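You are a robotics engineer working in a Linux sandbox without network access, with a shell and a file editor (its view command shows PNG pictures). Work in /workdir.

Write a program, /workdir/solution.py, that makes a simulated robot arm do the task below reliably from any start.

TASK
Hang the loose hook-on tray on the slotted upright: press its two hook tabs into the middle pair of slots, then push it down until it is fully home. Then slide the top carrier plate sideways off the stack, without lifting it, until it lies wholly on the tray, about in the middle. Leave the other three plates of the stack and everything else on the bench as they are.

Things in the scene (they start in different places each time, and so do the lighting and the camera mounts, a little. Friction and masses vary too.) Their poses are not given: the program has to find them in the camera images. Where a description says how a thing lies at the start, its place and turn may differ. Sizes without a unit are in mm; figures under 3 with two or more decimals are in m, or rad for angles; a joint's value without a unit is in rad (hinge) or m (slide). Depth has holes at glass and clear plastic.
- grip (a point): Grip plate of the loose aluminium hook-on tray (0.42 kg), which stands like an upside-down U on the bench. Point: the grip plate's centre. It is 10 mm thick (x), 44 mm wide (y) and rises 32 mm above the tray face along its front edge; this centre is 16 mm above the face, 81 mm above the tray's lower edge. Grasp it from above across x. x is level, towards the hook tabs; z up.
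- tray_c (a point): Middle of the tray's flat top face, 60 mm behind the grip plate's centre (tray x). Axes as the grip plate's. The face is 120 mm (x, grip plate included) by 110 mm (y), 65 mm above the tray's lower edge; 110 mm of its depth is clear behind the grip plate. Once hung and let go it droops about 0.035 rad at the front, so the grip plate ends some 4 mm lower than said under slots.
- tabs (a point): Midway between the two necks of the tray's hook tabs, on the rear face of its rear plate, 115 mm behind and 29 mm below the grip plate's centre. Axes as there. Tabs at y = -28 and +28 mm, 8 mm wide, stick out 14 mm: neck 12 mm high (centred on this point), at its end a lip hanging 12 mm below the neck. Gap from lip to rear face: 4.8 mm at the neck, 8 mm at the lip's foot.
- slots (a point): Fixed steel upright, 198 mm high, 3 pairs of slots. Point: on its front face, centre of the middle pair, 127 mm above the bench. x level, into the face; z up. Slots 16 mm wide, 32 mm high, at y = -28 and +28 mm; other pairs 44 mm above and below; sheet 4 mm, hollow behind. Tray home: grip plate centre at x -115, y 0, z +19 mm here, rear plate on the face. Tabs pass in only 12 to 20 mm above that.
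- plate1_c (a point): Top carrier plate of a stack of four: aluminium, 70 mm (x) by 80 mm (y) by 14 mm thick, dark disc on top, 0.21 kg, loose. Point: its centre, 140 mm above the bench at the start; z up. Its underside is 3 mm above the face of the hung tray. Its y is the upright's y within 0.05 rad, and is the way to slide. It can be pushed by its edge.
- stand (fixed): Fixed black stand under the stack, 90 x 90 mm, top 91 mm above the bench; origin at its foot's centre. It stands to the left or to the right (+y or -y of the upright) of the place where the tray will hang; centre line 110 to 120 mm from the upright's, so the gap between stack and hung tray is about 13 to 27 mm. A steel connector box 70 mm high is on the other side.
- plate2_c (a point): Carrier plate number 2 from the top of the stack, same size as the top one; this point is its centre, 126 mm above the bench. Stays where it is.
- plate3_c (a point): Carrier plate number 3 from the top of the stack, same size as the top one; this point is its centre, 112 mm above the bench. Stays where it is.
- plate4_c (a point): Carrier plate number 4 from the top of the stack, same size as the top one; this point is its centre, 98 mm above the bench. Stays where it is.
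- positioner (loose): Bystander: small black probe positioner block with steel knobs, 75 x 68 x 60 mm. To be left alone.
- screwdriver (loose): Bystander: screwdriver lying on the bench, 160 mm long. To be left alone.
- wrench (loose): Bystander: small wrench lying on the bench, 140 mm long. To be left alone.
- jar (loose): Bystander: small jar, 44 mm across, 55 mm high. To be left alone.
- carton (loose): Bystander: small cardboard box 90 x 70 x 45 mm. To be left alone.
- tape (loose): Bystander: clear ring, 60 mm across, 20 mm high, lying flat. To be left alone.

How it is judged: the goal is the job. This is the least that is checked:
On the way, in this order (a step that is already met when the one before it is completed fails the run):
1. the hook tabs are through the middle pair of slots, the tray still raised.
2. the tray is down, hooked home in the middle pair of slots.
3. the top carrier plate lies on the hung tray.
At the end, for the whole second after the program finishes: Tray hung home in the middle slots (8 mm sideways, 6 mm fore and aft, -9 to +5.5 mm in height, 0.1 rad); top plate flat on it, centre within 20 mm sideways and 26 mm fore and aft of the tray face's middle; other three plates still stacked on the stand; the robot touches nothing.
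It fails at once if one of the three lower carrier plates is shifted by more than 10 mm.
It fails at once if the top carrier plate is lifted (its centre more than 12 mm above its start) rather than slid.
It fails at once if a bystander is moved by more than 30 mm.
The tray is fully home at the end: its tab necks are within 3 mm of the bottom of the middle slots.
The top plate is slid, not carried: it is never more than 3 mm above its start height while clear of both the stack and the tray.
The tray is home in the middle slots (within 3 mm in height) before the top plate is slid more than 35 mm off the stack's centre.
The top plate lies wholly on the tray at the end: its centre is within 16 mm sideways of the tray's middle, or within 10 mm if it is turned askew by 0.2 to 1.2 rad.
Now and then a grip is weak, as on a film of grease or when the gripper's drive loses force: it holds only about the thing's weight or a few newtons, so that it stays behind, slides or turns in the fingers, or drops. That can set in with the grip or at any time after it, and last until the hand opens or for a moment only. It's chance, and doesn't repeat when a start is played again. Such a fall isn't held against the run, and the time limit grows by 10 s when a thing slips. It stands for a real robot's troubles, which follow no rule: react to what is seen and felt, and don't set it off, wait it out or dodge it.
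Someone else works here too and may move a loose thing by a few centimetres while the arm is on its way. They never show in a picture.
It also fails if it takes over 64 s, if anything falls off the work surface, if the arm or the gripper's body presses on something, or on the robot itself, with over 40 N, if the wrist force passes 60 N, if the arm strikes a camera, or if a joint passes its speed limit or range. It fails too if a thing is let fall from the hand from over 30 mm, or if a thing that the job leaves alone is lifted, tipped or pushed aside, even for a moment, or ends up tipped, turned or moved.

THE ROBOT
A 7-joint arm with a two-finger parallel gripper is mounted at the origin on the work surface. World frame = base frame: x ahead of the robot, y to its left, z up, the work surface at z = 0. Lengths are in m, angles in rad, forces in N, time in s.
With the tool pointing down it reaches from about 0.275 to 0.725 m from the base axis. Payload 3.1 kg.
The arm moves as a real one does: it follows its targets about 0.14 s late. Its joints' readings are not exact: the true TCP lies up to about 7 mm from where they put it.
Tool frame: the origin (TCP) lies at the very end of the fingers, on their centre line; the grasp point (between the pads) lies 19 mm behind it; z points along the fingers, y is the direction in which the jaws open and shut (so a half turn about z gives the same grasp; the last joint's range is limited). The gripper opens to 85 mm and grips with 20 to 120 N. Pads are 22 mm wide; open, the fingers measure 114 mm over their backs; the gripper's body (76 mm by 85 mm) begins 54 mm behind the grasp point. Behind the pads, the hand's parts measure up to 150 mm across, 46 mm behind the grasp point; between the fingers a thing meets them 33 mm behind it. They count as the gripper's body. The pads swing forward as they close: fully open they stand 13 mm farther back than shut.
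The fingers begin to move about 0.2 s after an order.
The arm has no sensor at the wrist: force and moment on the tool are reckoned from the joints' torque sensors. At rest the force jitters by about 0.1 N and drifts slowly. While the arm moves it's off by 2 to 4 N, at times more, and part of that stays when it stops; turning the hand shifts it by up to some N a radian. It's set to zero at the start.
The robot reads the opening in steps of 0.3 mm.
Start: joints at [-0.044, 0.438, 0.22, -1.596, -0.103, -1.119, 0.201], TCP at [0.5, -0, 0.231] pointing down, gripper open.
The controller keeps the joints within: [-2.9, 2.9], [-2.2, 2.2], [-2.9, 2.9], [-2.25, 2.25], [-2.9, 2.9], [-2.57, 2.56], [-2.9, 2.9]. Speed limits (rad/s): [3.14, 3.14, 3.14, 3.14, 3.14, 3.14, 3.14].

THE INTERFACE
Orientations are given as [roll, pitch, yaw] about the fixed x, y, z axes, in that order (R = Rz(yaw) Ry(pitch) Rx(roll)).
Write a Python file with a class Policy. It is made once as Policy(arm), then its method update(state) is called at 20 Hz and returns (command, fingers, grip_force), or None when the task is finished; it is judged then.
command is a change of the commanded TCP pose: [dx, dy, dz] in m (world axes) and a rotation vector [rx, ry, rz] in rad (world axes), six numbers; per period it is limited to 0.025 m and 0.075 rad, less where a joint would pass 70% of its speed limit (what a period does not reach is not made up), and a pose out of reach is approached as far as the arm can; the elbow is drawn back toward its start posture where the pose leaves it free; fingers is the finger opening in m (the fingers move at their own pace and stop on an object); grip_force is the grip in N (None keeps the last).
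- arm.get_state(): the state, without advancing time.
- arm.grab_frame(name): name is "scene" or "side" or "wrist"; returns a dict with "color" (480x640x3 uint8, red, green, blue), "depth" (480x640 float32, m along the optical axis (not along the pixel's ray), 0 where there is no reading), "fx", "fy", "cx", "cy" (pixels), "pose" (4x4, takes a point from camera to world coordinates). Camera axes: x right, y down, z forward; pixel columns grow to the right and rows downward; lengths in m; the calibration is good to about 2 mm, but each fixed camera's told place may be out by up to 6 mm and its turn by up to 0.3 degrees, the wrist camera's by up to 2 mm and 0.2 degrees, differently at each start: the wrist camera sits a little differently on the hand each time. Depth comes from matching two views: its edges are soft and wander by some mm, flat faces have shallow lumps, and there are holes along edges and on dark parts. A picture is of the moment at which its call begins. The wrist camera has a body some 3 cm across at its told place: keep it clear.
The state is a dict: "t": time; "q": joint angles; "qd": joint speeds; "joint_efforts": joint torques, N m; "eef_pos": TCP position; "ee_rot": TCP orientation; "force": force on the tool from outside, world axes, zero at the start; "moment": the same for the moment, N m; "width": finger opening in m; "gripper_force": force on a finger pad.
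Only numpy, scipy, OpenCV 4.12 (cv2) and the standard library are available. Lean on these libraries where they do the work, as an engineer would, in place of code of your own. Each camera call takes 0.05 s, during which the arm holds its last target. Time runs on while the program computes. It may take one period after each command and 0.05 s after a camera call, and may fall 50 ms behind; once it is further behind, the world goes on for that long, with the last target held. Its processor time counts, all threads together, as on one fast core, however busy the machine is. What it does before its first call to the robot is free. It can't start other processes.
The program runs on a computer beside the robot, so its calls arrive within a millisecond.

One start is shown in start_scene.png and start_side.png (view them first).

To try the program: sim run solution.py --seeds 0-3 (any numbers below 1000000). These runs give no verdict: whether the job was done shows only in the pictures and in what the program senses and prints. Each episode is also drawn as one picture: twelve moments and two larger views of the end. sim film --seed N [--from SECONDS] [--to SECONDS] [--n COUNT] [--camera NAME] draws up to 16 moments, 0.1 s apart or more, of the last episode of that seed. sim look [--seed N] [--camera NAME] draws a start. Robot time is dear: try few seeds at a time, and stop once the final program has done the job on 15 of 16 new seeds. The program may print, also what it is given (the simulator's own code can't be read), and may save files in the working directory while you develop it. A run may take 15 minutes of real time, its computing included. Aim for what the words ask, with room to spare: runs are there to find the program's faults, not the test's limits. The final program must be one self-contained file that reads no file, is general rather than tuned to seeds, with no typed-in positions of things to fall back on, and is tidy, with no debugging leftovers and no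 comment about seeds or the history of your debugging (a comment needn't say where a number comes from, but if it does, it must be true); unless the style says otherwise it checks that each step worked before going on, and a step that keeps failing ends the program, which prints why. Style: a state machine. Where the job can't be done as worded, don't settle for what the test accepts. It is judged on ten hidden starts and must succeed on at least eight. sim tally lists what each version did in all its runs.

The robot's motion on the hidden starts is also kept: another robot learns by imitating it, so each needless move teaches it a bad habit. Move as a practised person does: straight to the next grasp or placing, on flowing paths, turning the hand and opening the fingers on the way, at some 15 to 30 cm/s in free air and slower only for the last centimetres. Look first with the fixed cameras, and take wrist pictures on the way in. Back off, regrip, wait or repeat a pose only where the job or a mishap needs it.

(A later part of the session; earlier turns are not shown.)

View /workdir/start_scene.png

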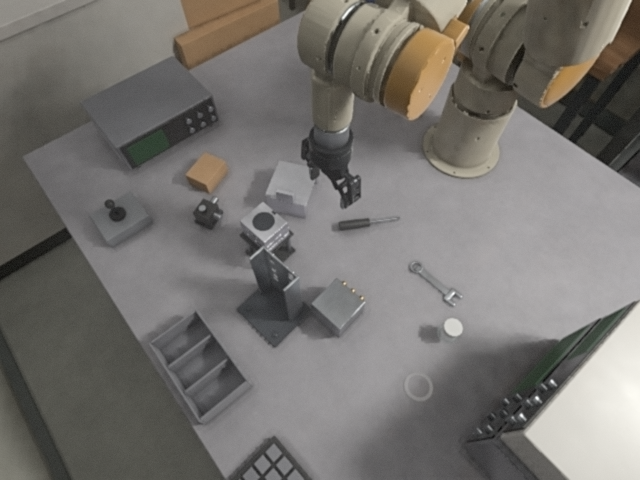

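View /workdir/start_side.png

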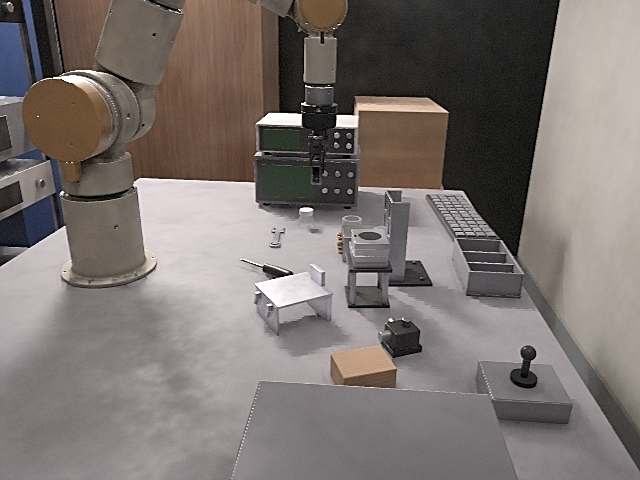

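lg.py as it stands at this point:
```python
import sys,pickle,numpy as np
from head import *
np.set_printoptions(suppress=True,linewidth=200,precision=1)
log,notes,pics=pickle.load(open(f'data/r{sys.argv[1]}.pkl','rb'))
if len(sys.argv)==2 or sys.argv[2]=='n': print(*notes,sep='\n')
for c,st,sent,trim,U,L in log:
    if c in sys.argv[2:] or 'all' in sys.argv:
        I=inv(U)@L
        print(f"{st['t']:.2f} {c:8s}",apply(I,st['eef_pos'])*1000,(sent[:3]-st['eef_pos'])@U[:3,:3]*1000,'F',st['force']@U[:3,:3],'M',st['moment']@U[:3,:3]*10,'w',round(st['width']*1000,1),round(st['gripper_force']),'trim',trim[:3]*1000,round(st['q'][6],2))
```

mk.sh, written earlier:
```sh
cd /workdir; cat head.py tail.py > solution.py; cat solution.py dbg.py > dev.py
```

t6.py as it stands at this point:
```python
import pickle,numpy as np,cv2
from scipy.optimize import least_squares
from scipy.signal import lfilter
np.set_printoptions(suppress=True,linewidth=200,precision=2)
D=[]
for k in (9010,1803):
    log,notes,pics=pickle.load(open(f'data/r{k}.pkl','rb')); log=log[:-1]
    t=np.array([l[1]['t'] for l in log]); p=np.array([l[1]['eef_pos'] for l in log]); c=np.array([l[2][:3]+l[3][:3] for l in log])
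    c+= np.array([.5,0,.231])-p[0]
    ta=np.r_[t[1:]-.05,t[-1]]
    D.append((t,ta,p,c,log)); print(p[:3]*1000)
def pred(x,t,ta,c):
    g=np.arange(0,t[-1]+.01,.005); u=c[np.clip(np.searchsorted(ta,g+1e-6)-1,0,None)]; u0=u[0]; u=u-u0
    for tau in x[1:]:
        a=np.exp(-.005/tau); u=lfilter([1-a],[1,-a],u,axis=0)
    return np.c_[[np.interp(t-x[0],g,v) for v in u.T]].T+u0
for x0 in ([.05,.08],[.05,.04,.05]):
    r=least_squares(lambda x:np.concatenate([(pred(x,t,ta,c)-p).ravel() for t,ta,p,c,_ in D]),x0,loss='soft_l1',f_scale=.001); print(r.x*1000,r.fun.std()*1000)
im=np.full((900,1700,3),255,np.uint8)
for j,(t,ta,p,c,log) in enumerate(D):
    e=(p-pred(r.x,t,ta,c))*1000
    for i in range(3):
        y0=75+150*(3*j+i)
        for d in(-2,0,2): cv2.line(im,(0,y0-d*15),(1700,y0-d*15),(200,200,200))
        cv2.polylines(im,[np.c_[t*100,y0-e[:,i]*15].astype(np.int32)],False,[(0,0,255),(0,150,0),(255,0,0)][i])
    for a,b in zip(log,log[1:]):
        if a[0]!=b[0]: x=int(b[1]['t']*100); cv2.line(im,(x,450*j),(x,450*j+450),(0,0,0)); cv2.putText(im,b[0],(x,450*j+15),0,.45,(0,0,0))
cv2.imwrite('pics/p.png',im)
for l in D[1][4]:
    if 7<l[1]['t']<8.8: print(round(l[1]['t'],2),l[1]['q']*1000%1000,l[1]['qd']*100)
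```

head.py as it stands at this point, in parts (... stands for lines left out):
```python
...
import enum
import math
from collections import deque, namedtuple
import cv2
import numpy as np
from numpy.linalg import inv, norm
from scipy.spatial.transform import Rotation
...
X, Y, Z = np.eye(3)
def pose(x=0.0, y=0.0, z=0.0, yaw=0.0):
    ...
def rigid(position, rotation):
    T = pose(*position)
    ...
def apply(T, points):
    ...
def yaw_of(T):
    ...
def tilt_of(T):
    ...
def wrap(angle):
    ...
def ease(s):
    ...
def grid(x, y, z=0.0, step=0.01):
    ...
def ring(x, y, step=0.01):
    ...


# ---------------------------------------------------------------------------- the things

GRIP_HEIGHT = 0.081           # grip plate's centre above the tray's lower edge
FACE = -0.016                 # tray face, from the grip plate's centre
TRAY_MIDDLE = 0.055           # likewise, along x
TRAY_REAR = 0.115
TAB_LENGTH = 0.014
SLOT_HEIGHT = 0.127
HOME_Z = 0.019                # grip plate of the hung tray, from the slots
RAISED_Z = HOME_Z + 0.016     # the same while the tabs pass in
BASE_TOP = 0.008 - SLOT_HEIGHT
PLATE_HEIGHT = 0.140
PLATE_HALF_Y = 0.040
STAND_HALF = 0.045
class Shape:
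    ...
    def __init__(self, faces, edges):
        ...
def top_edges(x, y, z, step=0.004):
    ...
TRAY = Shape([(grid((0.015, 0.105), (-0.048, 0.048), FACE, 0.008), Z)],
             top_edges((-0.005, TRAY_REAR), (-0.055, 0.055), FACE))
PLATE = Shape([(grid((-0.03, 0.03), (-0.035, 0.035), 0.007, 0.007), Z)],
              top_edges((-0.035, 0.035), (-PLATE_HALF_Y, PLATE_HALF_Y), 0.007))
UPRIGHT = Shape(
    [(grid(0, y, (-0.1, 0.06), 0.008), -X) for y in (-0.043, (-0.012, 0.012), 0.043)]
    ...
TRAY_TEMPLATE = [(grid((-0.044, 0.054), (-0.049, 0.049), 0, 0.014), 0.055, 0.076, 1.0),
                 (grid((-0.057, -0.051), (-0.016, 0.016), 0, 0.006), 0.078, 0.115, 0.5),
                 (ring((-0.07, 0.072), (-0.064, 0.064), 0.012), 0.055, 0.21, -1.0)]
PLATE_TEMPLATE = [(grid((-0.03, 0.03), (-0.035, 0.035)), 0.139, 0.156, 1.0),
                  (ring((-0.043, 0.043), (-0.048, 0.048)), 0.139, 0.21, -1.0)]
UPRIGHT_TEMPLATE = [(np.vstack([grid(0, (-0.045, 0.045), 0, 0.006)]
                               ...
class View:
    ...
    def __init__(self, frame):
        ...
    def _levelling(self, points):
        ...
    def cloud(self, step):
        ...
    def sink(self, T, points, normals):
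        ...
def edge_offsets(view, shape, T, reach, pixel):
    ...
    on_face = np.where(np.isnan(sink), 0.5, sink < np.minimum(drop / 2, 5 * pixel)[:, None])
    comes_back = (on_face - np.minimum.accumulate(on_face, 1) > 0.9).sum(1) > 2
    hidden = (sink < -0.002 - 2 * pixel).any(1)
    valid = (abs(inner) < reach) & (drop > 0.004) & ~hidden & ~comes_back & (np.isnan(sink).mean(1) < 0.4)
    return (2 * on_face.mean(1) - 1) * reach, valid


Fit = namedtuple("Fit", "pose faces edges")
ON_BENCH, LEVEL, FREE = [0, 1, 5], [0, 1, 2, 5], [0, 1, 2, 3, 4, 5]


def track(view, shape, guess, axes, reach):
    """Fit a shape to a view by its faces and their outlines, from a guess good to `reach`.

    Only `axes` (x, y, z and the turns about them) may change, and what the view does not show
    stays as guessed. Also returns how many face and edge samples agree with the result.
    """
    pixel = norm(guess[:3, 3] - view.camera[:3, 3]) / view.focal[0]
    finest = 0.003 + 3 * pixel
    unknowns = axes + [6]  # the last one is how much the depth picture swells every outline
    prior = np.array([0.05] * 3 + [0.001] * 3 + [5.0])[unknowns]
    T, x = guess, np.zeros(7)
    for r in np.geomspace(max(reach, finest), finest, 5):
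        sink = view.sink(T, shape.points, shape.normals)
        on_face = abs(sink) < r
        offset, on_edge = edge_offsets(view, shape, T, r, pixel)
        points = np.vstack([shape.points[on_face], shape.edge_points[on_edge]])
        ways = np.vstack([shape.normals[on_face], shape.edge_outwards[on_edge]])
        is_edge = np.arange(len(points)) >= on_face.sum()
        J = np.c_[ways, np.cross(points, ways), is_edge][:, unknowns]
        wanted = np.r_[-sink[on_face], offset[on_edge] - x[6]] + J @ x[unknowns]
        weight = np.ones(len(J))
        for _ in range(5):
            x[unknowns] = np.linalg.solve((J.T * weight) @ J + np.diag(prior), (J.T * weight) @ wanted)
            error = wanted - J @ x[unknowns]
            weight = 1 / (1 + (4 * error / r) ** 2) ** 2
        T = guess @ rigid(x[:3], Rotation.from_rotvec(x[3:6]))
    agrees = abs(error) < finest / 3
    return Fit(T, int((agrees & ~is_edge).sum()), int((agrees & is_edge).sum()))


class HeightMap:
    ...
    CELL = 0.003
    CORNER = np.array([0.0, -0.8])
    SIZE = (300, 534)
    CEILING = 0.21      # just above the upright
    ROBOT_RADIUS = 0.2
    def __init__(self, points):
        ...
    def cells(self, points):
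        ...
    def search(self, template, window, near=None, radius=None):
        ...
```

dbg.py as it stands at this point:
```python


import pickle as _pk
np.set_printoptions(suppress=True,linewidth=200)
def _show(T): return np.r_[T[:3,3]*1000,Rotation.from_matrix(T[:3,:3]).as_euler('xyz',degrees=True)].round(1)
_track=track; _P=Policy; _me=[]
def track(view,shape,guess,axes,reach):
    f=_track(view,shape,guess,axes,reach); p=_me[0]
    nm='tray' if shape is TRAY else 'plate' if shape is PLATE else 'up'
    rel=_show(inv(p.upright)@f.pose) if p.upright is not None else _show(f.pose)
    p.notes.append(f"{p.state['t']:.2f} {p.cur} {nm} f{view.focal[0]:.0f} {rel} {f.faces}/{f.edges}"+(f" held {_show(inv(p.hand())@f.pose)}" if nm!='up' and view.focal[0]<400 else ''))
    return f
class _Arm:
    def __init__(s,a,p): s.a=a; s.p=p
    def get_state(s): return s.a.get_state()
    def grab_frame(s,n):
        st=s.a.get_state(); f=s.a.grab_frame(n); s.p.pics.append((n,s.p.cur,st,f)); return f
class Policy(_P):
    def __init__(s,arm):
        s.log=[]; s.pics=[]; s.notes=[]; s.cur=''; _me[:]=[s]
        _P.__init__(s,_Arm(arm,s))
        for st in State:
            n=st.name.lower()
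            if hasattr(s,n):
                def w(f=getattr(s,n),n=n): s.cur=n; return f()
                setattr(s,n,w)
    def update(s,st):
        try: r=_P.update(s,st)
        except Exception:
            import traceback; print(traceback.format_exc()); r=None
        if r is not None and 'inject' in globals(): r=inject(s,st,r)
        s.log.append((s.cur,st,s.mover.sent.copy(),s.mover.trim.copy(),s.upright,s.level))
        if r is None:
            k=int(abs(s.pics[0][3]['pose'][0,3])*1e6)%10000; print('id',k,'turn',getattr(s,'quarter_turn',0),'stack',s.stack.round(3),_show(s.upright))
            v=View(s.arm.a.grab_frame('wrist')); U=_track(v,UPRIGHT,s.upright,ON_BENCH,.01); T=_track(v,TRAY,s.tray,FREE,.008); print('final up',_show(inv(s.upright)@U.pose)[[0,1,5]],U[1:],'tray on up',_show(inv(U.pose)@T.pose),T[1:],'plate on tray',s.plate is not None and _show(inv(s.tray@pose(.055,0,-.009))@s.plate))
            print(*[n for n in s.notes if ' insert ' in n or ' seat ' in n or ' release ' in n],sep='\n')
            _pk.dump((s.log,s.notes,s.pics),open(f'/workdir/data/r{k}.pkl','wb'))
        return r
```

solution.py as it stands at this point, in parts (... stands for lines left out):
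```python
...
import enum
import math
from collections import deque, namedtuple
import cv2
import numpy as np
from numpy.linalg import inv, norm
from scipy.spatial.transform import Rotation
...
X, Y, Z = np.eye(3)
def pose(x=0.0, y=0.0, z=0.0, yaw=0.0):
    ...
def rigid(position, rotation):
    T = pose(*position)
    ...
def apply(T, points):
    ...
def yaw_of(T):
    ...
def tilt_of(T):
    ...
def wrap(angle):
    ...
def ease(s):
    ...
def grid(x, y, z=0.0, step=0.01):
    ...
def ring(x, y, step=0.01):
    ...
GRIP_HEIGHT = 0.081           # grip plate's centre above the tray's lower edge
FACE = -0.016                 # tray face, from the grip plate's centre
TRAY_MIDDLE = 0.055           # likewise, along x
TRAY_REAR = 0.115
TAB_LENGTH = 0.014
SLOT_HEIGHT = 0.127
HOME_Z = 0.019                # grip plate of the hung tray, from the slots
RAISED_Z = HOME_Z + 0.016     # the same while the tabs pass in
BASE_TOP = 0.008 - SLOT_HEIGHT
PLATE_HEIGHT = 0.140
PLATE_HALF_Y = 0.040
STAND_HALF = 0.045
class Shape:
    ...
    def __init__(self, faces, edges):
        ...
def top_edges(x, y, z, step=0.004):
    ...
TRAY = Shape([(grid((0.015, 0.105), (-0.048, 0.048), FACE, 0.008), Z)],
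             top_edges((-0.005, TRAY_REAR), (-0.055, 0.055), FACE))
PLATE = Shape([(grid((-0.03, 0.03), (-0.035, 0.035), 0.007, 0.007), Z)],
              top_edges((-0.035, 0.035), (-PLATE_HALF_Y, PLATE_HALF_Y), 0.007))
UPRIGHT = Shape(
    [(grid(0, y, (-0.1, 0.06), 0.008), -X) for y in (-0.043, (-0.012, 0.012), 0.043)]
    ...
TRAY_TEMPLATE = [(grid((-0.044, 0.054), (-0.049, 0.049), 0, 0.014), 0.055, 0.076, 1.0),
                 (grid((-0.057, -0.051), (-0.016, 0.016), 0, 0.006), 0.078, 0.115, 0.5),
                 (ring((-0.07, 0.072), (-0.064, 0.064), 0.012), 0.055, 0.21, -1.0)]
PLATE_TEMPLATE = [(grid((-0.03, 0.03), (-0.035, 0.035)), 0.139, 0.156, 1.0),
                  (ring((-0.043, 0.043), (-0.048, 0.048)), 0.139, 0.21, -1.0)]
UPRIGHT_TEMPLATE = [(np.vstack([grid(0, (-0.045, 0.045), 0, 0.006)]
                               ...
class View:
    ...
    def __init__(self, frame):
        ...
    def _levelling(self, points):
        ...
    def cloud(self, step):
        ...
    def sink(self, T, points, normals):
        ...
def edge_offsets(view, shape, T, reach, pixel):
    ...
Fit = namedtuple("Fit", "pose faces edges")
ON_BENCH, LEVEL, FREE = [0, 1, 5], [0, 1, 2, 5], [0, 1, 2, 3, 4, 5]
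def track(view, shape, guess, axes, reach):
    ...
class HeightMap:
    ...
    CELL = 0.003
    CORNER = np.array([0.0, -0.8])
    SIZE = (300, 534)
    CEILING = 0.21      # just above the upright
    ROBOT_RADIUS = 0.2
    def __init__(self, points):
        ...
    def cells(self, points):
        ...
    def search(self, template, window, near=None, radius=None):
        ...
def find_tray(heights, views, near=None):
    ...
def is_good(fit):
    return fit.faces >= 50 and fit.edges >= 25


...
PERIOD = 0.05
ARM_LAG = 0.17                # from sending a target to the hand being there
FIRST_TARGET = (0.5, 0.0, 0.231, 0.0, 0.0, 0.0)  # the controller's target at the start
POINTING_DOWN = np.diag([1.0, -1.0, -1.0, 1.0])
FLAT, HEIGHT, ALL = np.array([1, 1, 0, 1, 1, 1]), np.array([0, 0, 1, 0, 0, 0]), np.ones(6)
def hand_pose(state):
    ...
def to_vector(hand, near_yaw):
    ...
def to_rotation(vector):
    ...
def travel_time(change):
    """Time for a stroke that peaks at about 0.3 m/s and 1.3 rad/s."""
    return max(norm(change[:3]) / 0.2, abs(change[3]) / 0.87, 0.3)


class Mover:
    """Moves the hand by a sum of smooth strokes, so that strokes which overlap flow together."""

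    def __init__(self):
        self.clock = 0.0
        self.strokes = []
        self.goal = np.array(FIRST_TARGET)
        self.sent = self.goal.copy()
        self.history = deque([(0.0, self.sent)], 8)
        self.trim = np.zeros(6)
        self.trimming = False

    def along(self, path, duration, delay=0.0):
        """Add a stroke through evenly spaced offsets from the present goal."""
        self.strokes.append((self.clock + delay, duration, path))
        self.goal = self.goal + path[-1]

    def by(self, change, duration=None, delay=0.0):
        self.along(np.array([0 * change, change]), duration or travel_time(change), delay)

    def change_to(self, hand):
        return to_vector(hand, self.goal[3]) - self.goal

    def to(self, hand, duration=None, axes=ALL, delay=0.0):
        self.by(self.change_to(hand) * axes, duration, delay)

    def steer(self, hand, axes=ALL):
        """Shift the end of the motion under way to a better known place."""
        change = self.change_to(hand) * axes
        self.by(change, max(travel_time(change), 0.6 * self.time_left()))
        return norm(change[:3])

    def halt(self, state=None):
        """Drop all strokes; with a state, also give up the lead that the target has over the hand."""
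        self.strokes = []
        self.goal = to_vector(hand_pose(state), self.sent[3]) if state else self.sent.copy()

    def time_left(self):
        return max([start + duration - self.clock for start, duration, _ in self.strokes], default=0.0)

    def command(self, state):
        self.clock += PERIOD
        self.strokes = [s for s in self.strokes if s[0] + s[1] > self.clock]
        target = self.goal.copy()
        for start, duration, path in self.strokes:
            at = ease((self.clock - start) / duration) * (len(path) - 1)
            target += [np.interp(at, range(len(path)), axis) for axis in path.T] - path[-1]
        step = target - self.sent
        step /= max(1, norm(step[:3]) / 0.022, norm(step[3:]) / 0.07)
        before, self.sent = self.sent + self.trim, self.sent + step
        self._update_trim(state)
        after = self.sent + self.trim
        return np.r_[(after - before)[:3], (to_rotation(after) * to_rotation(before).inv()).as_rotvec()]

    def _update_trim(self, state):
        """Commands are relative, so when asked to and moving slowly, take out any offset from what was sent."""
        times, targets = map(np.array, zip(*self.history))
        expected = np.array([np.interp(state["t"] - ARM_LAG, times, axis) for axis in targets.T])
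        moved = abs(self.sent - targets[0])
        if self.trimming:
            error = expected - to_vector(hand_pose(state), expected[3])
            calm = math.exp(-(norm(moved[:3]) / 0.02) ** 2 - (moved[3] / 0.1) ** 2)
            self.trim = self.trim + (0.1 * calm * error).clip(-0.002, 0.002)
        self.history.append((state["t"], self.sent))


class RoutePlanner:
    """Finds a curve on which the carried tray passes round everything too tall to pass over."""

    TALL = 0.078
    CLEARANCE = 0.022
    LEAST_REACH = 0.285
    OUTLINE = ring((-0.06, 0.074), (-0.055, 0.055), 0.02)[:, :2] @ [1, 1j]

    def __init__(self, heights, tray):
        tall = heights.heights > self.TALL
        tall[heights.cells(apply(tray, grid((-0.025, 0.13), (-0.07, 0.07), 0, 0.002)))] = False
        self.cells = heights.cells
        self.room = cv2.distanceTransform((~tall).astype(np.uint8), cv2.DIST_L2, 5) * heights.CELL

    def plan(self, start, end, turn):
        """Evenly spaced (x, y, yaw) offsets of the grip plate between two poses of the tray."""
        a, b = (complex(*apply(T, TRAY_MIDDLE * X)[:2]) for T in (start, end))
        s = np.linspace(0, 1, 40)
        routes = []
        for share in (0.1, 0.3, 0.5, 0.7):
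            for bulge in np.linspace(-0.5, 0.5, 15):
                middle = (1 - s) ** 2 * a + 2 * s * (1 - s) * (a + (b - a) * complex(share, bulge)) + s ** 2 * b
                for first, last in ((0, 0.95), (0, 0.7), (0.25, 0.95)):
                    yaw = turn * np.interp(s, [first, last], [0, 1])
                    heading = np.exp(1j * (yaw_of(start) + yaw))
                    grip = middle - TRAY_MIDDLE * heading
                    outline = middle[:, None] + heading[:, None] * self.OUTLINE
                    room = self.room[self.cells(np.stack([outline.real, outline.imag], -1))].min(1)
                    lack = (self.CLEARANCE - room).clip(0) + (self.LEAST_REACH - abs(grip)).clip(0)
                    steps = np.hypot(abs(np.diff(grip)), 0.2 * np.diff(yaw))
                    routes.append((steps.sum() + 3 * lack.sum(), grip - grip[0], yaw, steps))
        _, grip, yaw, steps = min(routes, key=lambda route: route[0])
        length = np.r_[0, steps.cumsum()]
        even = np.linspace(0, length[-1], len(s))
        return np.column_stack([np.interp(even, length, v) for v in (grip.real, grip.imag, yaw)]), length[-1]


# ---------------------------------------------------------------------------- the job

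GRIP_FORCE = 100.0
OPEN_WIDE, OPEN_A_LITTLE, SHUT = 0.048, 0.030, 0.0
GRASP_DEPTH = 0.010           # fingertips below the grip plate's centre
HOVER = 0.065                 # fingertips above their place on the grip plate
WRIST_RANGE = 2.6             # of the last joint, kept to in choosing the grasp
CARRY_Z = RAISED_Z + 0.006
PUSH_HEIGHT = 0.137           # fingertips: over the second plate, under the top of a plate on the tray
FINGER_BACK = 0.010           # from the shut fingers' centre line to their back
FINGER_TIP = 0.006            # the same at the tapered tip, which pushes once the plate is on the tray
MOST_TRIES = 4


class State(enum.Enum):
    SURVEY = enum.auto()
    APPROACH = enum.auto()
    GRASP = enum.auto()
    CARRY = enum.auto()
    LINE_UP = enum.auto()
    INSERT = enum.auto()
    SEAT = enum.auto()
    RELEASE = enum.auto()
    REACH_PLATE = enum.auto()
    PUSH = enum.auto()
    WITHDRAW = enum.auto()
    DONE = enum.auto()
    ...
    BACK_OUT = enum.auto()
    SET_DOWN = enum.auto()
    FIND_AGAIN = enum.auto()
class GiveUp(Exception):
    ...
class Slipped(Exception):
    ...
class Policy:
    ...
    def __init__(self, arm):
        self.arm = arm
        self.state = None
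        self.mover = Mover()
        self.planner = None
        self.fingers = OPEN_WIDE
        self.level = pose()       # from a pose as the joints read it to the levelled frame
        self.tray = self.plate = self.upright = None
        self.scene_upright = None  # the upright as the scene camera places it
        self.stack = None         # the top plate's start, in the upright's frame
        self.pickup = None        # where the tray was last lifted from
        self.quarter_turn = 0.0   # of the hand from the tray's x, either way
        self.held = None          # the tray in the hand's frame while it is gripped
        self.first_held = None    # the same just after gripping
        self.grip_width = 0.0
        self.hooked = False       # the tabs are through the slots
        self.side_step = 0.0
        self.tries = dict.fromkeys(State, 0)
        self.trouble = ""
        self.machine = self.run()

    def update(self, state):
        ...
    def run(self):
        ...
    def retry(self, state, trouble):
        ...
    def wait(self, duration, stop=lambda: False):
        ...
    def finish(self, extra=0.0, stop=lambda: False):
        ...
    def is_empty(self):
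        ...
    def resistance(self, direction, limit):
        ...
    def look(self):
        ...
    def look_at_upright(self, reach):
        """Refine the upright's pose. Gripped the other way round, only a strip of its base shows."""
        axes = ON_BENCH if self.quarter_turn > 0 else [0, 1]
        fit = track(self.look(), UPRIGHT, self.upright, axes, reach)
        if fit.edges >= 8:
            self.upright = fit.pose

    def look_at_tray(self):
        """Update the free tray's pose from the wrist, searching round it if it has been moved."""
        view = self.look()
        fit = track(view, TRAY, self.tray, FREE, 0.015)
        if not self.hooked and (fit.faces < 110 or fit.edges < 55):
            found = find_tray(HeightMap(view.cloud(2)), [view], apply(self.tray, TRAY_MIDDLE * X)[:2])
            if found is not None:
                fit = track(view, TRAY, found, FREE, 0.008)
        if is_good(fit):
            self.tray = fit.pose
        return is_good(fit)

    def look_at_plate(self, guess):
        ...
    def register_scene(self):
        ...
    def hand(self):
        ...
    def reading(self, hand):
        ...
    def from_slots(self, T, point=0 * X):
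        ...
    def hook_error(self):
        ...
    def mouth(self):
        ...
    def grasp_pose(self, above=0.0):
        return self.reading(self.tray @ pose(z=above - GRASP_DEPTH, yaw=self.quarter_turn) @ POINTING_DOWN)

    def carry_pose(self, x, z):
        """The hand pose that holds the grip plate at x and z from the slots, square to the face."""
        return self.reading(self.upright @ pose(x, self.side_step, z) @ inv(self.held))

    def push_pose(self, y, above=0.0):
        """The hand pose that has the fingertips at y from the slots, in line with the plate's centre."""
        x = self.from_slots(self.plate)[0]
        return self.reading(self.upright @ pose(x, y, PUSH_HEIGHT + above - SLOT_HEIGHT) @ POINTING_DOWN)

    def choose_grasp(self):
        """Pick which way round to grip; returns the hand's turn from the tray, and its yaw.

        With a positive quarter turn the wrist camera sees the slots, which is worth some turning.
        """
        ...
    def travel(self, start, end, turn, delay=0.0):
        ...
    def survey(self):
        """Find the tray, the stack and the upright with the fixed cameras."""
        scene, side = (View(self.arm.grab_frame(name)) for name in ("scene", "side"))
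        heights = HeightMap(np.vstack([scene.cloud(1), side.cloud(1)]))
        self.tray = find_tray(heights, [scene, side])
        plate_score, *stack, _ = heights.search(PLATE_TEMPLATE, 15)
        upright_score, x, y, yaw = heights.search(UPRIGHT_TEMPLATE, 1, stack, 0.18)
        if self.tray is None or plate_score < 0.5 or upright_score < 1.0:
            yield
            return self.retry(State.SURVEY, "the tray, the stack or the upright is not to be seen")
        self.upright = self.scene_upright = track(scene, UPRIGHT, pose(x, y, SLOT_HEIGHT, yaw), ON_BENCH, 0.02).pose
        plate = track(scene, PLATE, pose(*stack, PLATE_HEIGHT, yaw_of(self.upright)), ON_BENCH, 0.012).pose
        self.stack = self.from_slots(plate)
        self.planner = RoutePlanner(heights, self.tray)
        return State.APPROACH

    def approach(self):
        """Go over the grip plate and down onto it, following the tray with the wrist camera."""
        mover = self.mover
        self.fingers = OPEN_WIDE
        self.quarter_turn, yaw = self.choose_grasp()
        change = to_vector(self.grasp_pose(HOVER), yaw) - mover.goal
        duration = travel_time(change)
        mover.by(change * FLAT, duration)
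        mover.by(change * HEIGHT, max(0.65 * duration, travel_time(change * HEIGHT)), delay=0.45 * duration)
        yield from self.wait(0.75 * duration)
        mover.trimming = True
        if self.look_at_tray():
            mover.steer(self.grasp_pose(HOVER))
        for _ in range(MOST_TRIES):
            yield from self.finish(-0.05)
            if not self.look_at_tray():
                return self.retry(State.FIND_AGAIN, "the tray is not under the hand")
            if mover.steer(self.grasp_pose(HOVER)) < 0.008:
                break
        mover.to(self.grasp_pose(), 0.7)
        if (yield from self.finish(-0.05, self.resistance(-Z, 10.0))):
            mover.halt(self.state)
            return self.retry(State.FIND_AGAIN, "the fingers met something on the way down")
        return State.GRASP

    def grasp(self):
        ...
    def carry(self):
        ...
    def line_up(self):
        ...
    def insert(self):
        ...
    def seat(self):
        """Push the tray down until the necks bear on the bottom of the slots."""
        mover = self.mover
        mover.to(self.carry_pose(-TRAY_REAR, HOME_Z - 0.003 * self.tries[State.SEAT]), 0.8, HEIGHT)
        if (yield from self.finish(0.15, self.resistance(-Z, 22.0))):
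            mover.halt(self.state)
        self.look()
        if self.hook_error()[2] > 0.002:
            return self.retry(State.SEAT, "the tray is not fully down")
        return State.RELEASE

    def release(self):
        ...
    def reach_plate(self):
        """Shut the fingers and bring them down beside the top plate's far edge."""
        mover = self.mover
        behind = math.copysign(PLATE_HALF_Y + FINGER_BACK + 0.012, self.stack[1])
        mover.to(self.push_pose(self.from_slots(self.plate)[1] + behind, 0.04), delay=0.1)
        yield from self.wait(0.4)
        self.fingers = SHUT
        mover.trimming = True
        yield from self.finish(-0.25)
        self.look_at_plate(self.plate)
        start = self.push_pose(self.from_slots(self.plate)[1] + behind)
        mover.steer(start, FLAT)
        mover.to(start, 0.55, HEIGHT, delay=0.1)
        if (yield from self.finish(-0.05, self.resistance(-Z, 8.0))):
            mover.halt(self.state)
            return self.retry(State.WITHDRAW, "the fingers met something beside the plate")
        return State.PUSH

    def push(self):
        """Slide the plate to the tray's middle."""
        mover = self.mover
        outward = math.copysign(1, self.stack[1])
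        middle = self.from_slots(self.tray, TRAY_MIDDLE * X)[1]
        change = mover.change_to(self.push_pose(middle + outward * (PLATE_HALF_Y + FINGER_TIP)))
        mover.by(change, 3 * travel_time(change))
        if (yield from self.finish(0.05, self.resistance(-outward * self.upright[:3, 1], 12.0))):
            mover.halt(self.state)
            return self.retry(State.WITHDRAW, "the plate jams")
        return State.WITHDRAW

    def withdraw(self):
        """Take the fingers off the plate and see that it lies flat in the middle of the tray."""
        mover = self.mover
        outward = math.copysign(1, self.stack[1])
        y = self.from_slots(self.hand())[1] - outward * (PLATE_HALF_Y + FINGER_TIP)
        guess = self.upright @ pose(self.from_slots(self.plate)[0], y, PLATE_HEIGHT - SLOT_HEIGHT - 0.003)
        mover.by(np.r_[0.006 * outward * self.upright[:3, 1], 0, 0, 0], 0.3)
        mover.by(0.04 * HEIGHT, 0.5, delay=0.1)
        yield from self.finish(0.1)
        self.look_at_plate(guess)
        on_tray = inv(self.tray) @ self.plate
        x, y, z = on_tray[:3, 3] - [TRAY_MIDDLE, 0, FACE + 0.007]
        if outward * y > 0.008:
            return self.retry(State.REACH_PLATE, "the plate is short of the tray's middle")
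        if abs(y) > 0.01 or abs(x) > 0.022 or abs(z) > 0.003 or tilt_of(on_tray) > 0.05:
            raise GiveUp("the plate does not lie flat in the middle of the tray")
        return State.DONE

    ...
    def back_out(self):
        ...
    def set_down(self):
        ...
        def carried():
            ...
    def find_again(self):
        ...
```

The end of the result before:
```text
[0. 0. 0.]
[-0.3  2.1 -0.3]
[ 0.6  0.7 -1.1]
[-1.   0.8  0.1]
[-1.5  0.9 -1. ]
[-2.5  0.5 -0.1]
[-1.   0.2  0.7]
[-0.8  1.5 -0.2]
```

```bash
cd /workdir; export OPENBLAS_NUM_THREADS=1; cat > sp.py <<'E'
import pickle,numpy as np,cv2,sys
ids=sys.argv[1:]; im=np.full((240*len(ids),1800,3),255,np.uint8)
for j,k in enumerate(ids):
    log,notes,pics=pickle.load(open(f'data/r{k}.pkl','rb'))
    t=np.array([l[1]['t'] for l in log]); p=np.array([l[1]['eef_pos'] for l in log]); F=np.array([np.linalg.norm(l[1]['force']) for l in log]); w=np.array([l[1]['width'] for l in log])
    v=np.linalg.norm(np.diff(p,axis=0),axis=1)/np.diff(t); y0=240*j+230; S=1780/t[-1]
    for d in range(4): cv2.line(im,(0,y0-d*60),(1800,y0-d*60),(200,200,200))
    for tt,y,c in((t[1:],v*600,(0,0,0)),(t,F*6,(0,0,255)),(t,p[:,2]*600,(255,0,0)),(t,w*2000,(0,160,0))): cv2.polylines(im,[np.c_[tt*S,y0-y].astype(np.int32)],False,c)
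    for a,b in zip(log,log[1:]):
        if a[0]!=b[0]: x=int(b[1]['t']*S); cv2.line(im,(x,y0-220),(x,y0),(150,150,150)); cv2.putText(im,f"{b[0]} {b[1]['t']:.1f}",(x,y0-210),0,.4,(0,0,0))
cv2.imwrite('pics/p.png',im)
E
python3 sp.py 8318 7542 5341 3259; python3 lg.py 8318 | head -12;python3 lg.py 8318 approach | awk 'NR%3==0' | cut -c1-45
```

View /workdir/pics/p.png

```text
0.00 survey tray f416 [ 385.9 -333.7   81.     0.     0.    51. ] 155/59
0.00 survey tray f509 [ 384.  -344.8   81.     0.     0.    50.4] 126/79
0.00 survey up f416 [631.5 161.2 127.    0.    0.   -8.9] 34/74
0.00 survey plate f416 [ -56.4 -111.6   13.     0.     0.    -2.6] 110/61
1.73 approach tray f385 [-171.6 -534.   -45.8    0.    -0.    59.8] 156/95 held [  10.4   73.7  126.4 -179.4    0.   -82.1]
2.38 approach tray f385 [-169.8 -530.9  -45.8    0.1   -0.    60.2] 130/30 held [   0.7   -4.    59.6 -179.9    0.1  -90.5]
2.38 approach tray f385 [-153.5 -540.2  -46.     0.     0.    60.1] 154/87 held [ 19.4  -4.3  59.7 180.    0.  -90.3]
2.38 approach tray f385 [-153.6 -540.2  -45.8    0.     0.    60. ] 154/87 held [ 19.4  -4.2  59.5 180.    0.  -90.2]
2.67 approach tray f385 [-153.5 -540.2  -45.8   -0.1    0.    59.8] 150/83 held [ 13.3  -2.3  54.  179.9   0.1 -89.9]
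3.88 grasp tray f385 [-154.5 -541.5  -45.7    0.     0.    59.7] 109/39 held [  -0.1    1.8  -11.3 -179.9   -0.   -89.9]
3.88 grasp tray f385 [-154.6 -541.3  -46.     0.     0.    59.3] 109/40 held [  -0.3    1.7  -11.  -179.9    0.   -89.5]
3.88 grasp tray f385 [-154.5 -541.5  -45.7    0.     0.1   59.6] 109/39 held [  -0.     1.8  -11.3 -179.9   -0.   -89.8]
0.38 approach [-109.1 -179.7   98.8] [ 2.9 -6
0.53 approach [-109.  -181.7   99.3] [ -0.3 -
0.68 approach [-109.2 -198.8  102.6] [ -4.7 -
0.82 approach [-113.3 -225.4  103.8] [ -6.5 -
0.97 approach [-118.7 -258.8  104.2] [ -7.9 -
1.12 approach [-125.3 -297.1  104.3] [ -8.5 -
1.27 approach [-133.7 -338.6  105. ] [ -7.5 -
1.43 approach [-141.7 -381.1  101. ] [ -6.5 -
1.57 approach [-148.8 -422.4   89.9] [ -5.8 -
1.73 approach [-154.4 -461.2   80.4] [ -4.7 -
1.93 approach [-159.8 -495.8   61.8] [ -6.7 -
2.08 approach [-165.  -516.8   43.7] [ -6.6 -
2.23 approach [-169.5 -531.2   26.1] [ -2.2  
2.38 approach [-172.4 -534.    13.7] [ 1.5 -0
2.58 approach [-171.4 -533.7    9.5] [12.9 -4
2.77 approach [-156.8 -538.6    8.6] [ 3.2 -1
2.92 approach [-154.  -540.3    6.6] [  0.4  
3.08 approach [-151.3 -541.7   -4.6] [ -2.4  
3.23 approach [-153.4 -540.3  -26. ] [ -0.2
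```

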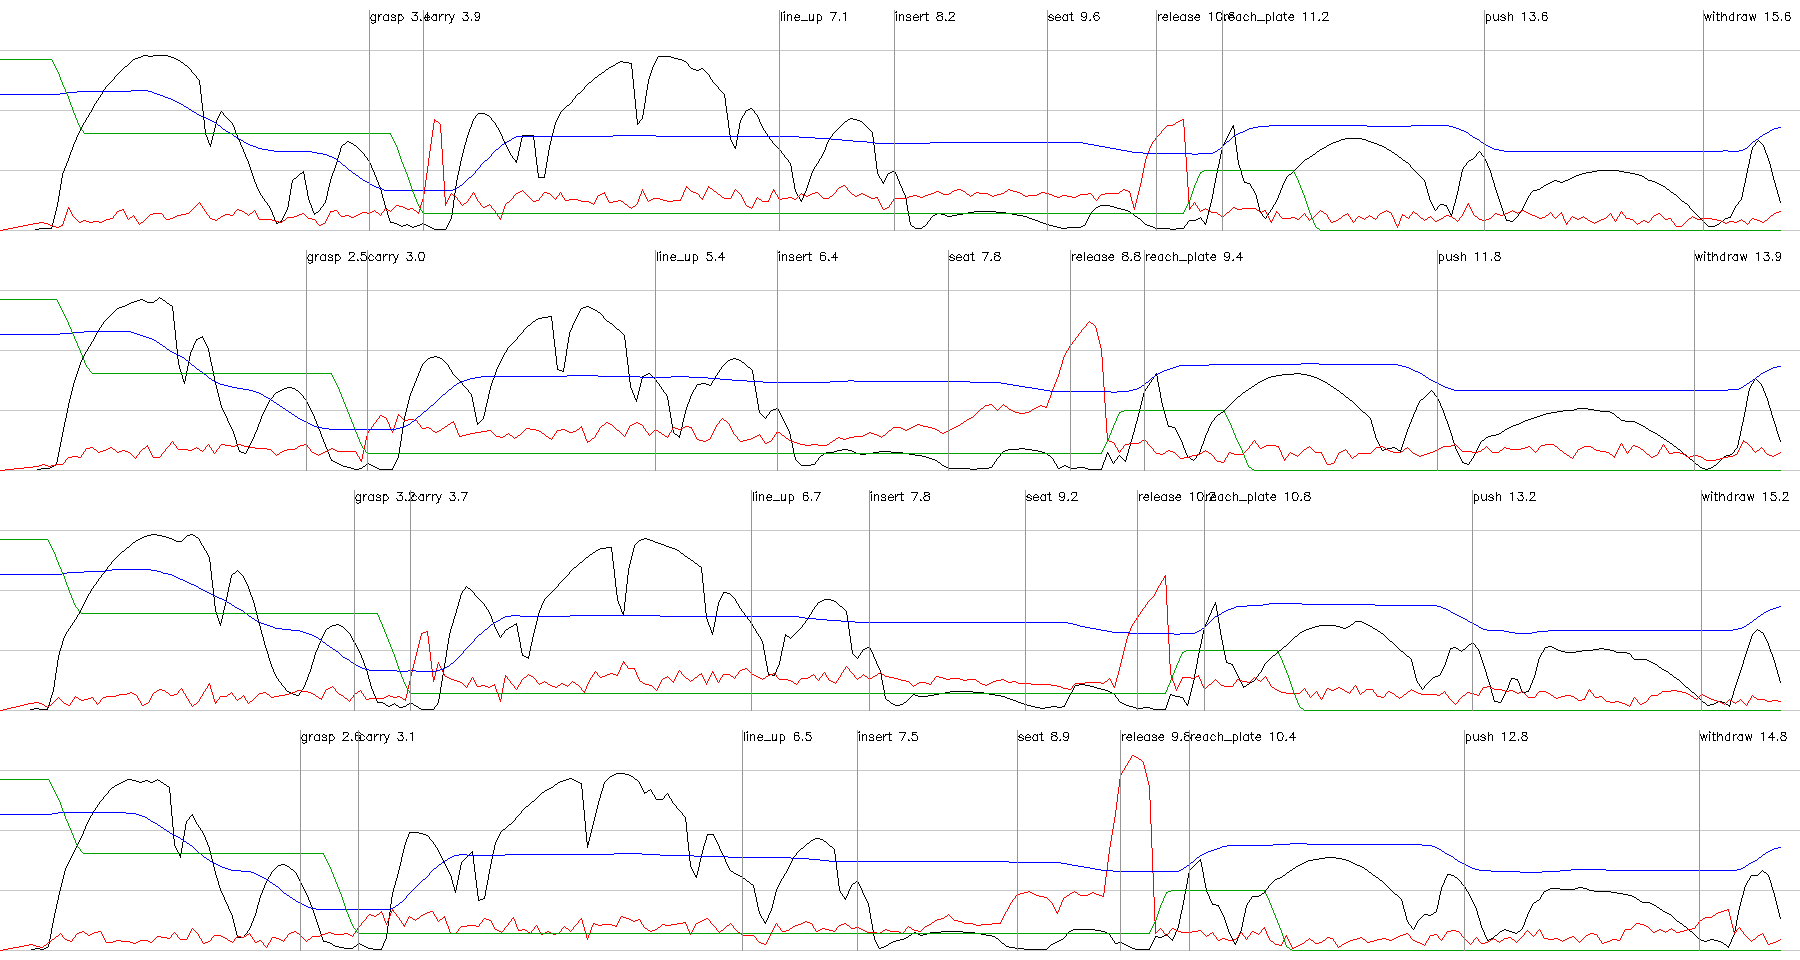

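```bash
cd /workdir; export OPENBLAS_NUM_THREADS=1; python3 - <<'E'
def rep(a,b):
    global s
    assert s.count(a)==1,a
    s=s.replace(a,b)
s=open('head.py').read()
rep('"pose faces edges"','"pose faces edges pinned"')
rep("""stays as guessed. Also returns how many face and edge samples agree with the result.
""","""stays as guessed. Also returns how many face and edge samples agree with the result, and
    whether those edges pin it down along both x and y.
""")
rep("    return Fit(T, int((agrees & ~is_edge).sum()), int((agrees & is_edge).sum()))",
"    pinned = abs(ways[agrees & is_edge, :2]).sum(0).min() >= 4\n    return Fit(T, (agrees & ~is_edge).sum(), (agrees & is_edge).sum(), pinned)")
open('head.py','w').write(s)
s=open('tail.py').read()
rep("return fit.faces >= 50 and fit.edges >= 25","return fit.faces >= 50 and fit.edges >= 22 and fit.pinned")
rep("def look_at_tray(self):","def look_at_tray(self, edges_expected=0):")
rep("if not self.hooked and (fit.faces < 110 or fit.edges < 55):","if not self.hooked and not (is_good(fit) and fit.edges >= edges_expected):")
rep("""        if self.look_at_tray():
            mover.steer(self.grasp_pose(HOVER))
        for _ in range(MOST_TRIES):
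            yield from self.finish(-0.05)
            if not self.look_at_tray():
                return self.retry(State.FIND_AGAIN, "the tray is not under the hand")
            if mover.steer(self.grasp_pose(HOVER)) < 0.008:
                break
        mover.to(self.grasp_pose(), 0.7)
        if""","""        if self.look_at_tray(60):
            mover.steer(self.grasp_pose(HOVER))
        for _ in range(MOST_TRIES):
            yield from self.finish(-0.15)
            if not self.look_at_tray(60):
                break
            if mover.steer(self.grasp_pose(HOVER)) < 0.008:
                return State.DESCEND
            yield from self.wait(0.15)
        return self.retry(State.FIND_AGAIN, "the tray is not under the hand")

    def descend(self):
        \"\"\"Lower the fingers astride the grip plate, with a last look while there is room to stop.\"\"\"
        mover = self.mover
        mover.to(self.grasp_pose(), 0.7)
        yield from self.wait(0.2)
        if not self.look_at_tray(45) or norm(mover.change_to(self.grasp_pose())[:3]) > 0.006:
            mover.halt()
            return self.retry(State.APPROACH, "the tray has moved")
        if""")
rep("Go over the grip plate and down onto it, following","Go over the grip plate, following")
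rep("    GRASP = enum","    DESCEND = enum.auto()\n    GRASP = enum")
rep("HOVER = 0.065 ","HOVER = 0.060 ")
rep("HOME_Z - 0.003 * self","HOME_Z - 0.002 * self")
rep(" + behind, 0.04), delay=0.1)"," + behind, 0.04))")
rep("""FINGER_BACK = 0.010           # from the shut fingers' centre line to their back
FINGER_TIP = 0.006            # the same at the tapered tip, which pushes once the plate is on the tray
""","""PUSH_REACH = PLATE_HALF_Y + 0.008  # from the plate's centre to that of the shut fingers pushing it
""")
rep("PLATE_HALF_Y + FINGER_BACK + 0.012","PUSH_REACH + 0.014")
s=s.replace("(PLATE_HALF_Y + FINGER_TIP)","PUSH_REACH")
rep('''    def push_pose(self, y, above=0.0):
        """The hand pose that has the fingertips at y from the slots, in line with the plate's centre."""
        x = self.from_slots(self.plate)[0]
        return self.reading(self.upright @ pose(x, y, PUSH_HEIGHT + above - SLOT_HEIGHT) @ POINTING_DOWN)
''','''    def push_pose(self, plate, gap=0.0, above=0.0):
        """The hand pose that has the fingers at the far edge of a plate at that pose, or `gap` from it."""
        x, y, _ = self.from_slots(plate)
        y += self.outward * (PUSH_REACH + gap)
        return self.reading(self.upright @ pose(x, y, PUSH_HEIGHT + above - SLOT_HEIGHT) @ POINTING_DOWN)
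''')
rep("""        behind = math.copysign(PUSH_REACH + 0.014, self.stack[1])
        mover.to(self.push_pose(self.from_slots(self.plate)[1] + behind, 0.04))""","        mover.to(self.push_pose(self.plate, gap=0.014, above=0.04))")
rep("self.push_pose(self.from_slots(self.plate)[1] + behind)","self.push_pose(self.plate, gap=0.014)")
rep("""        outward = math.copysign(1, self.stack[1])
        middle = self.from_slots(self.tray, TRAY_MIDDLE * X)[1]
        change = mover.change_to(self.push_pose(middle + outward * PUSH_REACH))""","""        change = mover.change_to(self.push_pose(self.tray @ pose(CLEAR_MIDDLE)))""")
rep("-outward * self.upright[:3, 1], 12.0","-self.outward * self.upright[:3, 1], 12.0")
rep("""        outward = math.copysign(1, self.stack[1])
        y = self.from_slots(self.hand())[1] - outward * PUSH_REACH
        guess = self.upright @ pose(self.from_slots(self.plate)[0], y, PLATE_HEIGHT - SLOT_HEIGHT - 0.003)
        mover.by(np.r_[0.006 * outward""","""        x, y, _ = self.from_slots(self.hand())
        guess = self.upright @ pose(x, y - self.outward * PUSH_REACH, PLATE_HEIGHT - SLOT_HEIGHT - 0.003)
        mover.by(np.r_[0.006 * self.outward""")
rep("if outward * y > 0.008","if self.outward * y > 0.008")
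rep("        self.stack = self.from_slots(plate)\n","        self.stack = self.from_slots(plate)\n        self.outward = math.copysign(1, self.stack[1])\n")
rep("        self.pickup = None ","        self.outward = 0.0        # sign of the stack's y in that frame\n        self.pickup = None ")
open('tail.py','w').write(s)
s=open('head.py').read()
rep("TRAY_REAR = 0.115\n","CLEAR_MIDDLE = 0.060          # of the part of the face behind the grip plate\nTRAY_REAR = 0.115\n")
open('head.py','w').write(s)
s=open('dbg.py').read()
rep("if ' insert ' in n or ' seat ' in n or ' release ' in n","if ' insert tray' in n or ' release ' in n")
s=s.replace("U[1:]","int(U.edges)").replace("T[1:]","int(T.edges)").replace("{f.faces}/{f.edges}","{f.faces}/{f.edges}/{f.pinned}")
open('dbg.py','w').write(s)
E
sh mk.sh; sim run dev.py --seeds 8-17 | grep -v drawn
```

```text
seed 8: ran (16.95 s, 0.1 s of it while the program computed)
  peaks (forces smoothed over 0.04 s; joint_speed as a share of its limit): {'wrist_N': 23.1, 'joint_speed': 0.36}; upsets: ['bracket was moved 16 mm at 2.1 s']
  printed:
    Done: the tray is home and the top plate lies on it.
    id 2316 turn -1.5707963267948966 stack [-0.052  0.113  0.013] [586.5  86.4 127.    0.    0.    7.3]
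    final up [ 0.  -0.  -0.3] 17 tray on up [-114.8   -0.3   14.9   -0.2   -1.9   -0.2] 48 plate on tray [ 4.9 -1.6  0.1 -0.1  0.  -0.3]
    8.95 insert tray f385 [-113.4    0.1   34.4   -0.    -0.    -0.2] 107/35/True held [  0.6   0.9 -11.7 179.9  -0.2 -90. ]
    10.55 release tray f385 [-115.7   -0.9   15.    -0.    -1.8   -0.2] 113/47/True held [  -0.2    0.3    1.8 -180.     2.2  -89.9]
seed 9: ran (15.57 s, 0.12 s of it while the program computed)
  peaks (forces smoothed over 0.04 s; joint_speed as a share of its limit): {'wrist_N': 18.58, 'joint_speed': 0.46}; upsets: ['bracket was moved 22 mm at 1.4 s']
  printed:
    Done: the tray is home and the top plate lies on it.
    id 6555 turn 1.5707963267948966 stack [-0.052  0.118  0.013] [686.4 125.8 127.    0.    0.    6.9]
    final up [ 0.  -1.1 -0.4] 19 tray on up [-117.8   -3.5   15.3   -0.1   -1.7    0.6] 49 plate on tray [ 5.  -0.7  0.3 -0.3 -0.2 -0.4]
    7.47 insert tray f385 [-114.1   -1.3   34.7    0.1    0.3    0.1] 126/41/True held [   0.2    2.5   -9.3 -179.9   -0.2   89.8]
    9.07 release tray f385 [-117.2   -1.8   15.2    0.    -1.7    0. ] 124/48/True held [   2.3    1.8    3.5 -179.7    2.5   89.6]
seed 10: ran (14.77 s, 0.12 s of it while the program computed)
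  peaks (forces smoothed over 0.04 s; joint_speed as a share of its limit): {'wrist_N': 24.18, 'joint_speed': 0.57}
  printed:
    Done: the tray is home and the top plate lies on it.
    id 2167 turn 1.5707963267948966 stack [-0.055 -0.109  0.013] [669.   57.4 127.    0.    0.   -8.2]
    final up [-0.7  0.6  0.2] 45 tray on up [-117.    -4.8   15.     0.2   -1.9    0.6] 25 plate on tray [5.5 1.2 0.1 0.1 0.  1.6]
    6.92 insert tray f385 [-114.7   -1.4   34.6   -0.1    0.3    0.1] 127/42/True held [   0.9   -0.1   -9.9 -179.9   -0.5   89.8]
    8.53 release tray f385 [-117.6   -4.    15.     0.    -1.9   -0.3] 129/52/True held [   5.5   -1.4    3.9 -179.2    2.4   89.7]
seed 11: ran (16.67 s, 0.12 s of it while the program computed)
  peaks (forces smoothed over 0.04 s; joint_speed as a share of its limit): {'wrist_N': 29.48, 'joint_speed': 0.54}
  printed:
    Done: the tray is home and the top plate lies on it.
    id 3746 turn 1.5707963267948966 stack [-0.057  0.118  0.013] [549.5 -18.6 127.    0.    0.  -11.1]
    final up [ 0.  -0.1  0.1] 20 tray on up [-121.5    0.1   15.2   -0.2   -2.1    0. ] 46 plate on tray [ 4.   0.9  0.3 -0.1 -0.1 -0.3]
    8.68 insert tray f385 [-115.    -0.5   34.6   -0.1    0.3    0.1] 126/39/True held [  -0.4    1.9  -10.3 -179.9   -0.1   90. ]
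    10.22 release tray f385 [-117.6   -0.3   15.6    0.    -1.8   -0.1] 125/49/True held [   1.     1.4    4.7 -179.5    2.7   89.9]
seed 12: ran (16.47 s, 0.12 s of it while the program computed)
  peaks (forces smoothed over 0.04 s; joint_speed as a share of its limit): {'wrist_N': 23.77, 'joint_speed': 0.52}
  printed:
    Done: the tray is home and the top plate lies on it.
    id 5516 turn 1.5707963267948966 stack [-0.05  -0.107  0.013] [579.8 234.4 127.    0.    0.   -7.7]
    final up [-0.1 -1.6 -0.1] 44 tray on up [-116.8   -2.2   14.9    0.1   -1.9    0.7] 24 plate on tray [ 5.1 -0.1  0.1  0.1  0.  -0.5]
    8.53 insert tray f385 [-114.7   -0.8   34.5   -0.1    0.2    0. ] 125/40/True held [  -0.4    1.2  -10.  -179.9   -0.3   89.9]
    10.12 release tray f385 [-117.3   -0.9   15.1   -0.1   -1.8    0.5] 120/48/True held [   1.4   -0.5    4.3 -179.5    2.4   89.9]
seed 13: ran (17.9 s, 0.1 s of it while the program computed)
  peaks (forces smoothed over 0.04 s; joint_speed as a share of its limit): {'wrist_N': 21.17, 'joint_speed': 0.49}; upsets: ['bracket was moved 32 mm at 1.5 s']
  printed:
    Done: the tray is home and the top plate lies on it.
    id 3177 turn -1.5707963267948966 stack [-0.046 -0.111  0.013] [575.3  80.6 127.    0.    0.   -5.7]
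    final up [ 2.3 -2.   0.1] 39 tray on up [-116.5   -2.    15.     0.1   -1.8    0.2] 46 plate on tray [10.1 -3.6  0.1 -0.1 -0.1 -0.2]
    9.95 insert tray f385 [-113.2   -0.1   35.1    0.1   -0.     0. ] 108/35/True held [ -0.4   2.7  -9.8 179.9  -0.3 -90.1]
    11.55 release tray f385 [-117.3   -2.4   14.9    0.    -1.8    0.1] 111/49/True held [  -1.6    1.5    4.4 -180.     2.1  -90.2]
seed 14: ran (17.59 s, 0.09 s of it while the program computed)
  peaks (forces smoothed over 0.04 s; joint_speed as a share of its limit): {'wrist_N': 25.27, 'joint_speed': 0.46}
  printed:
    Done: the tray is home and the top plate lies on it.
    id 7784 turn -1.5707963267948966 stack [-0.052  0.114  0.013] [583.5 136.3 127.    0.    0.    9.4]
    final up [ 2.4 -1.6 -0.7] 25 tray on up [-116.7   -2.5   15.7   -0.3   -1.7    0.1] 50 plate on tray [ 6.  -2.5  0.1 -0.3  0.   0. ]
    9.59 insert tray f385 [-112.8    0.5   35.1    0.1    0.1   -0.4] 109/36/True held [ -0.8   1.5 -10.3 179.9  -0.2 -89.6]
    11.19 release tray f385 [-117.    -1.8   15.2    0.    -1.9   -0.1] 114/46/True held [ -0.4   0.5   4.1 179.9   2.4 -89.9]
seed 15: ran (16.63 s, 0.13 s of it while the program computed)
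  peaks (forces smoothed over 0.04 s; joint_speed as a share of its limit): {'wrist_N': 28.6, 'joint_speed': 0.44}
  printed:
    Done: the tray is home and the top plate lies on it.
    id 970 turn 1.5707963267948966 stack [-0.052  0.112  0.013] [547.3 165.  127.    0.    0.  -10.9]
    final up [0.  0.1 0. ] 16 tray on up [-115.6   -3.5   15.     0.    -1.8    0. ] 49 plate on tray [ 6.9  0.5  0.  -0.2 -0.  -0.7]
    8.58 insert tray f385 [-114.7   -0.    34.6   -0.1    0.2    0.1] 126/40/True held [  0.1  -0.6  -9.6 180.   -0.4  90. ]
    10.23 release tray f385 [-117.4   -3.6   14.9    0.    -1.9    0.2] 125/51/True held [   3.5   -2.5    4.6 -179.2    2.5   89.4]
seed 16: ran (17.87 s, 0.12 s of it while the program computed)
  peaks (forces smoothed over 0.04 s; joint_speed as a share of its limit): {'wrist_N': 26.44, 'joint_speed': 0.33}; upsets: ['bracket was moved 20 mm at 1.3 s']
  printed:
    Done: the tray is home and the top plate lies on it.
    id 3314 turn 1.5707963267948966 stack [-0.061 -0.108  0.013] [610.  108.3 127.    0.    0.   -3.6]
    final up [ 0.1  0.8 -0.1] 46 tray on up [-118.5   -3.5   15.5    0.    -1.8    0.9] 31 plate on tray [ 4.4  0.6  0.2 -0.  -0.1  2. ]
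    9.97 insert tray f385 [-114.3    0.5   34.6   -0.     0.1    0.3] 126/42/True held [   0.2    1.5  -12.8 -179.9   -0.2   89.9]
    11.57 release tray f385 [-117.6   -1.9   15.5   -0.    -1.8   -0. ] 126/49/True held [   3.2    0.4    1.9 -179.5    2.4   89.7]
seed 17: ran (15.95 s, 0.1 s of it while the program computed)
  peaks (forces smoothed over 0.04 s; joint_speed as a share of its limit): {'wrist_N': 30.34, 'joint_speed': 0.53}
  printed:
    Done: the tray is home and the top plate lies on it.
    id 1940 turn 1.5707963267948966 stack [-0.055  0.114  0.013] [645.4  45.1 127.    0.    0.   -3.2]
    final up [ 0.  -2.   0.1] 17 tray on up [-116.5   -2.2   15.5   -0.    -1.7   -0. ] 48 plate on tray [ 5.6 -0.2  0.1 -0.2 -0.1 -1.1]
    7.95 insert tray f385 [-114.8   -0.4   34.5   -0.1    0.3   -0.1] 122/37/True held [  -0.5    0.9  -10.2 -180.    -0.1   90.4]
    9.55 release tray f385 [-117.2   -2.9   15.4   -0.1   -1.7    0.5] 119/46/True held [   0.5    0.3    3.4 -179.8    2.7   89.8]
10 run
```

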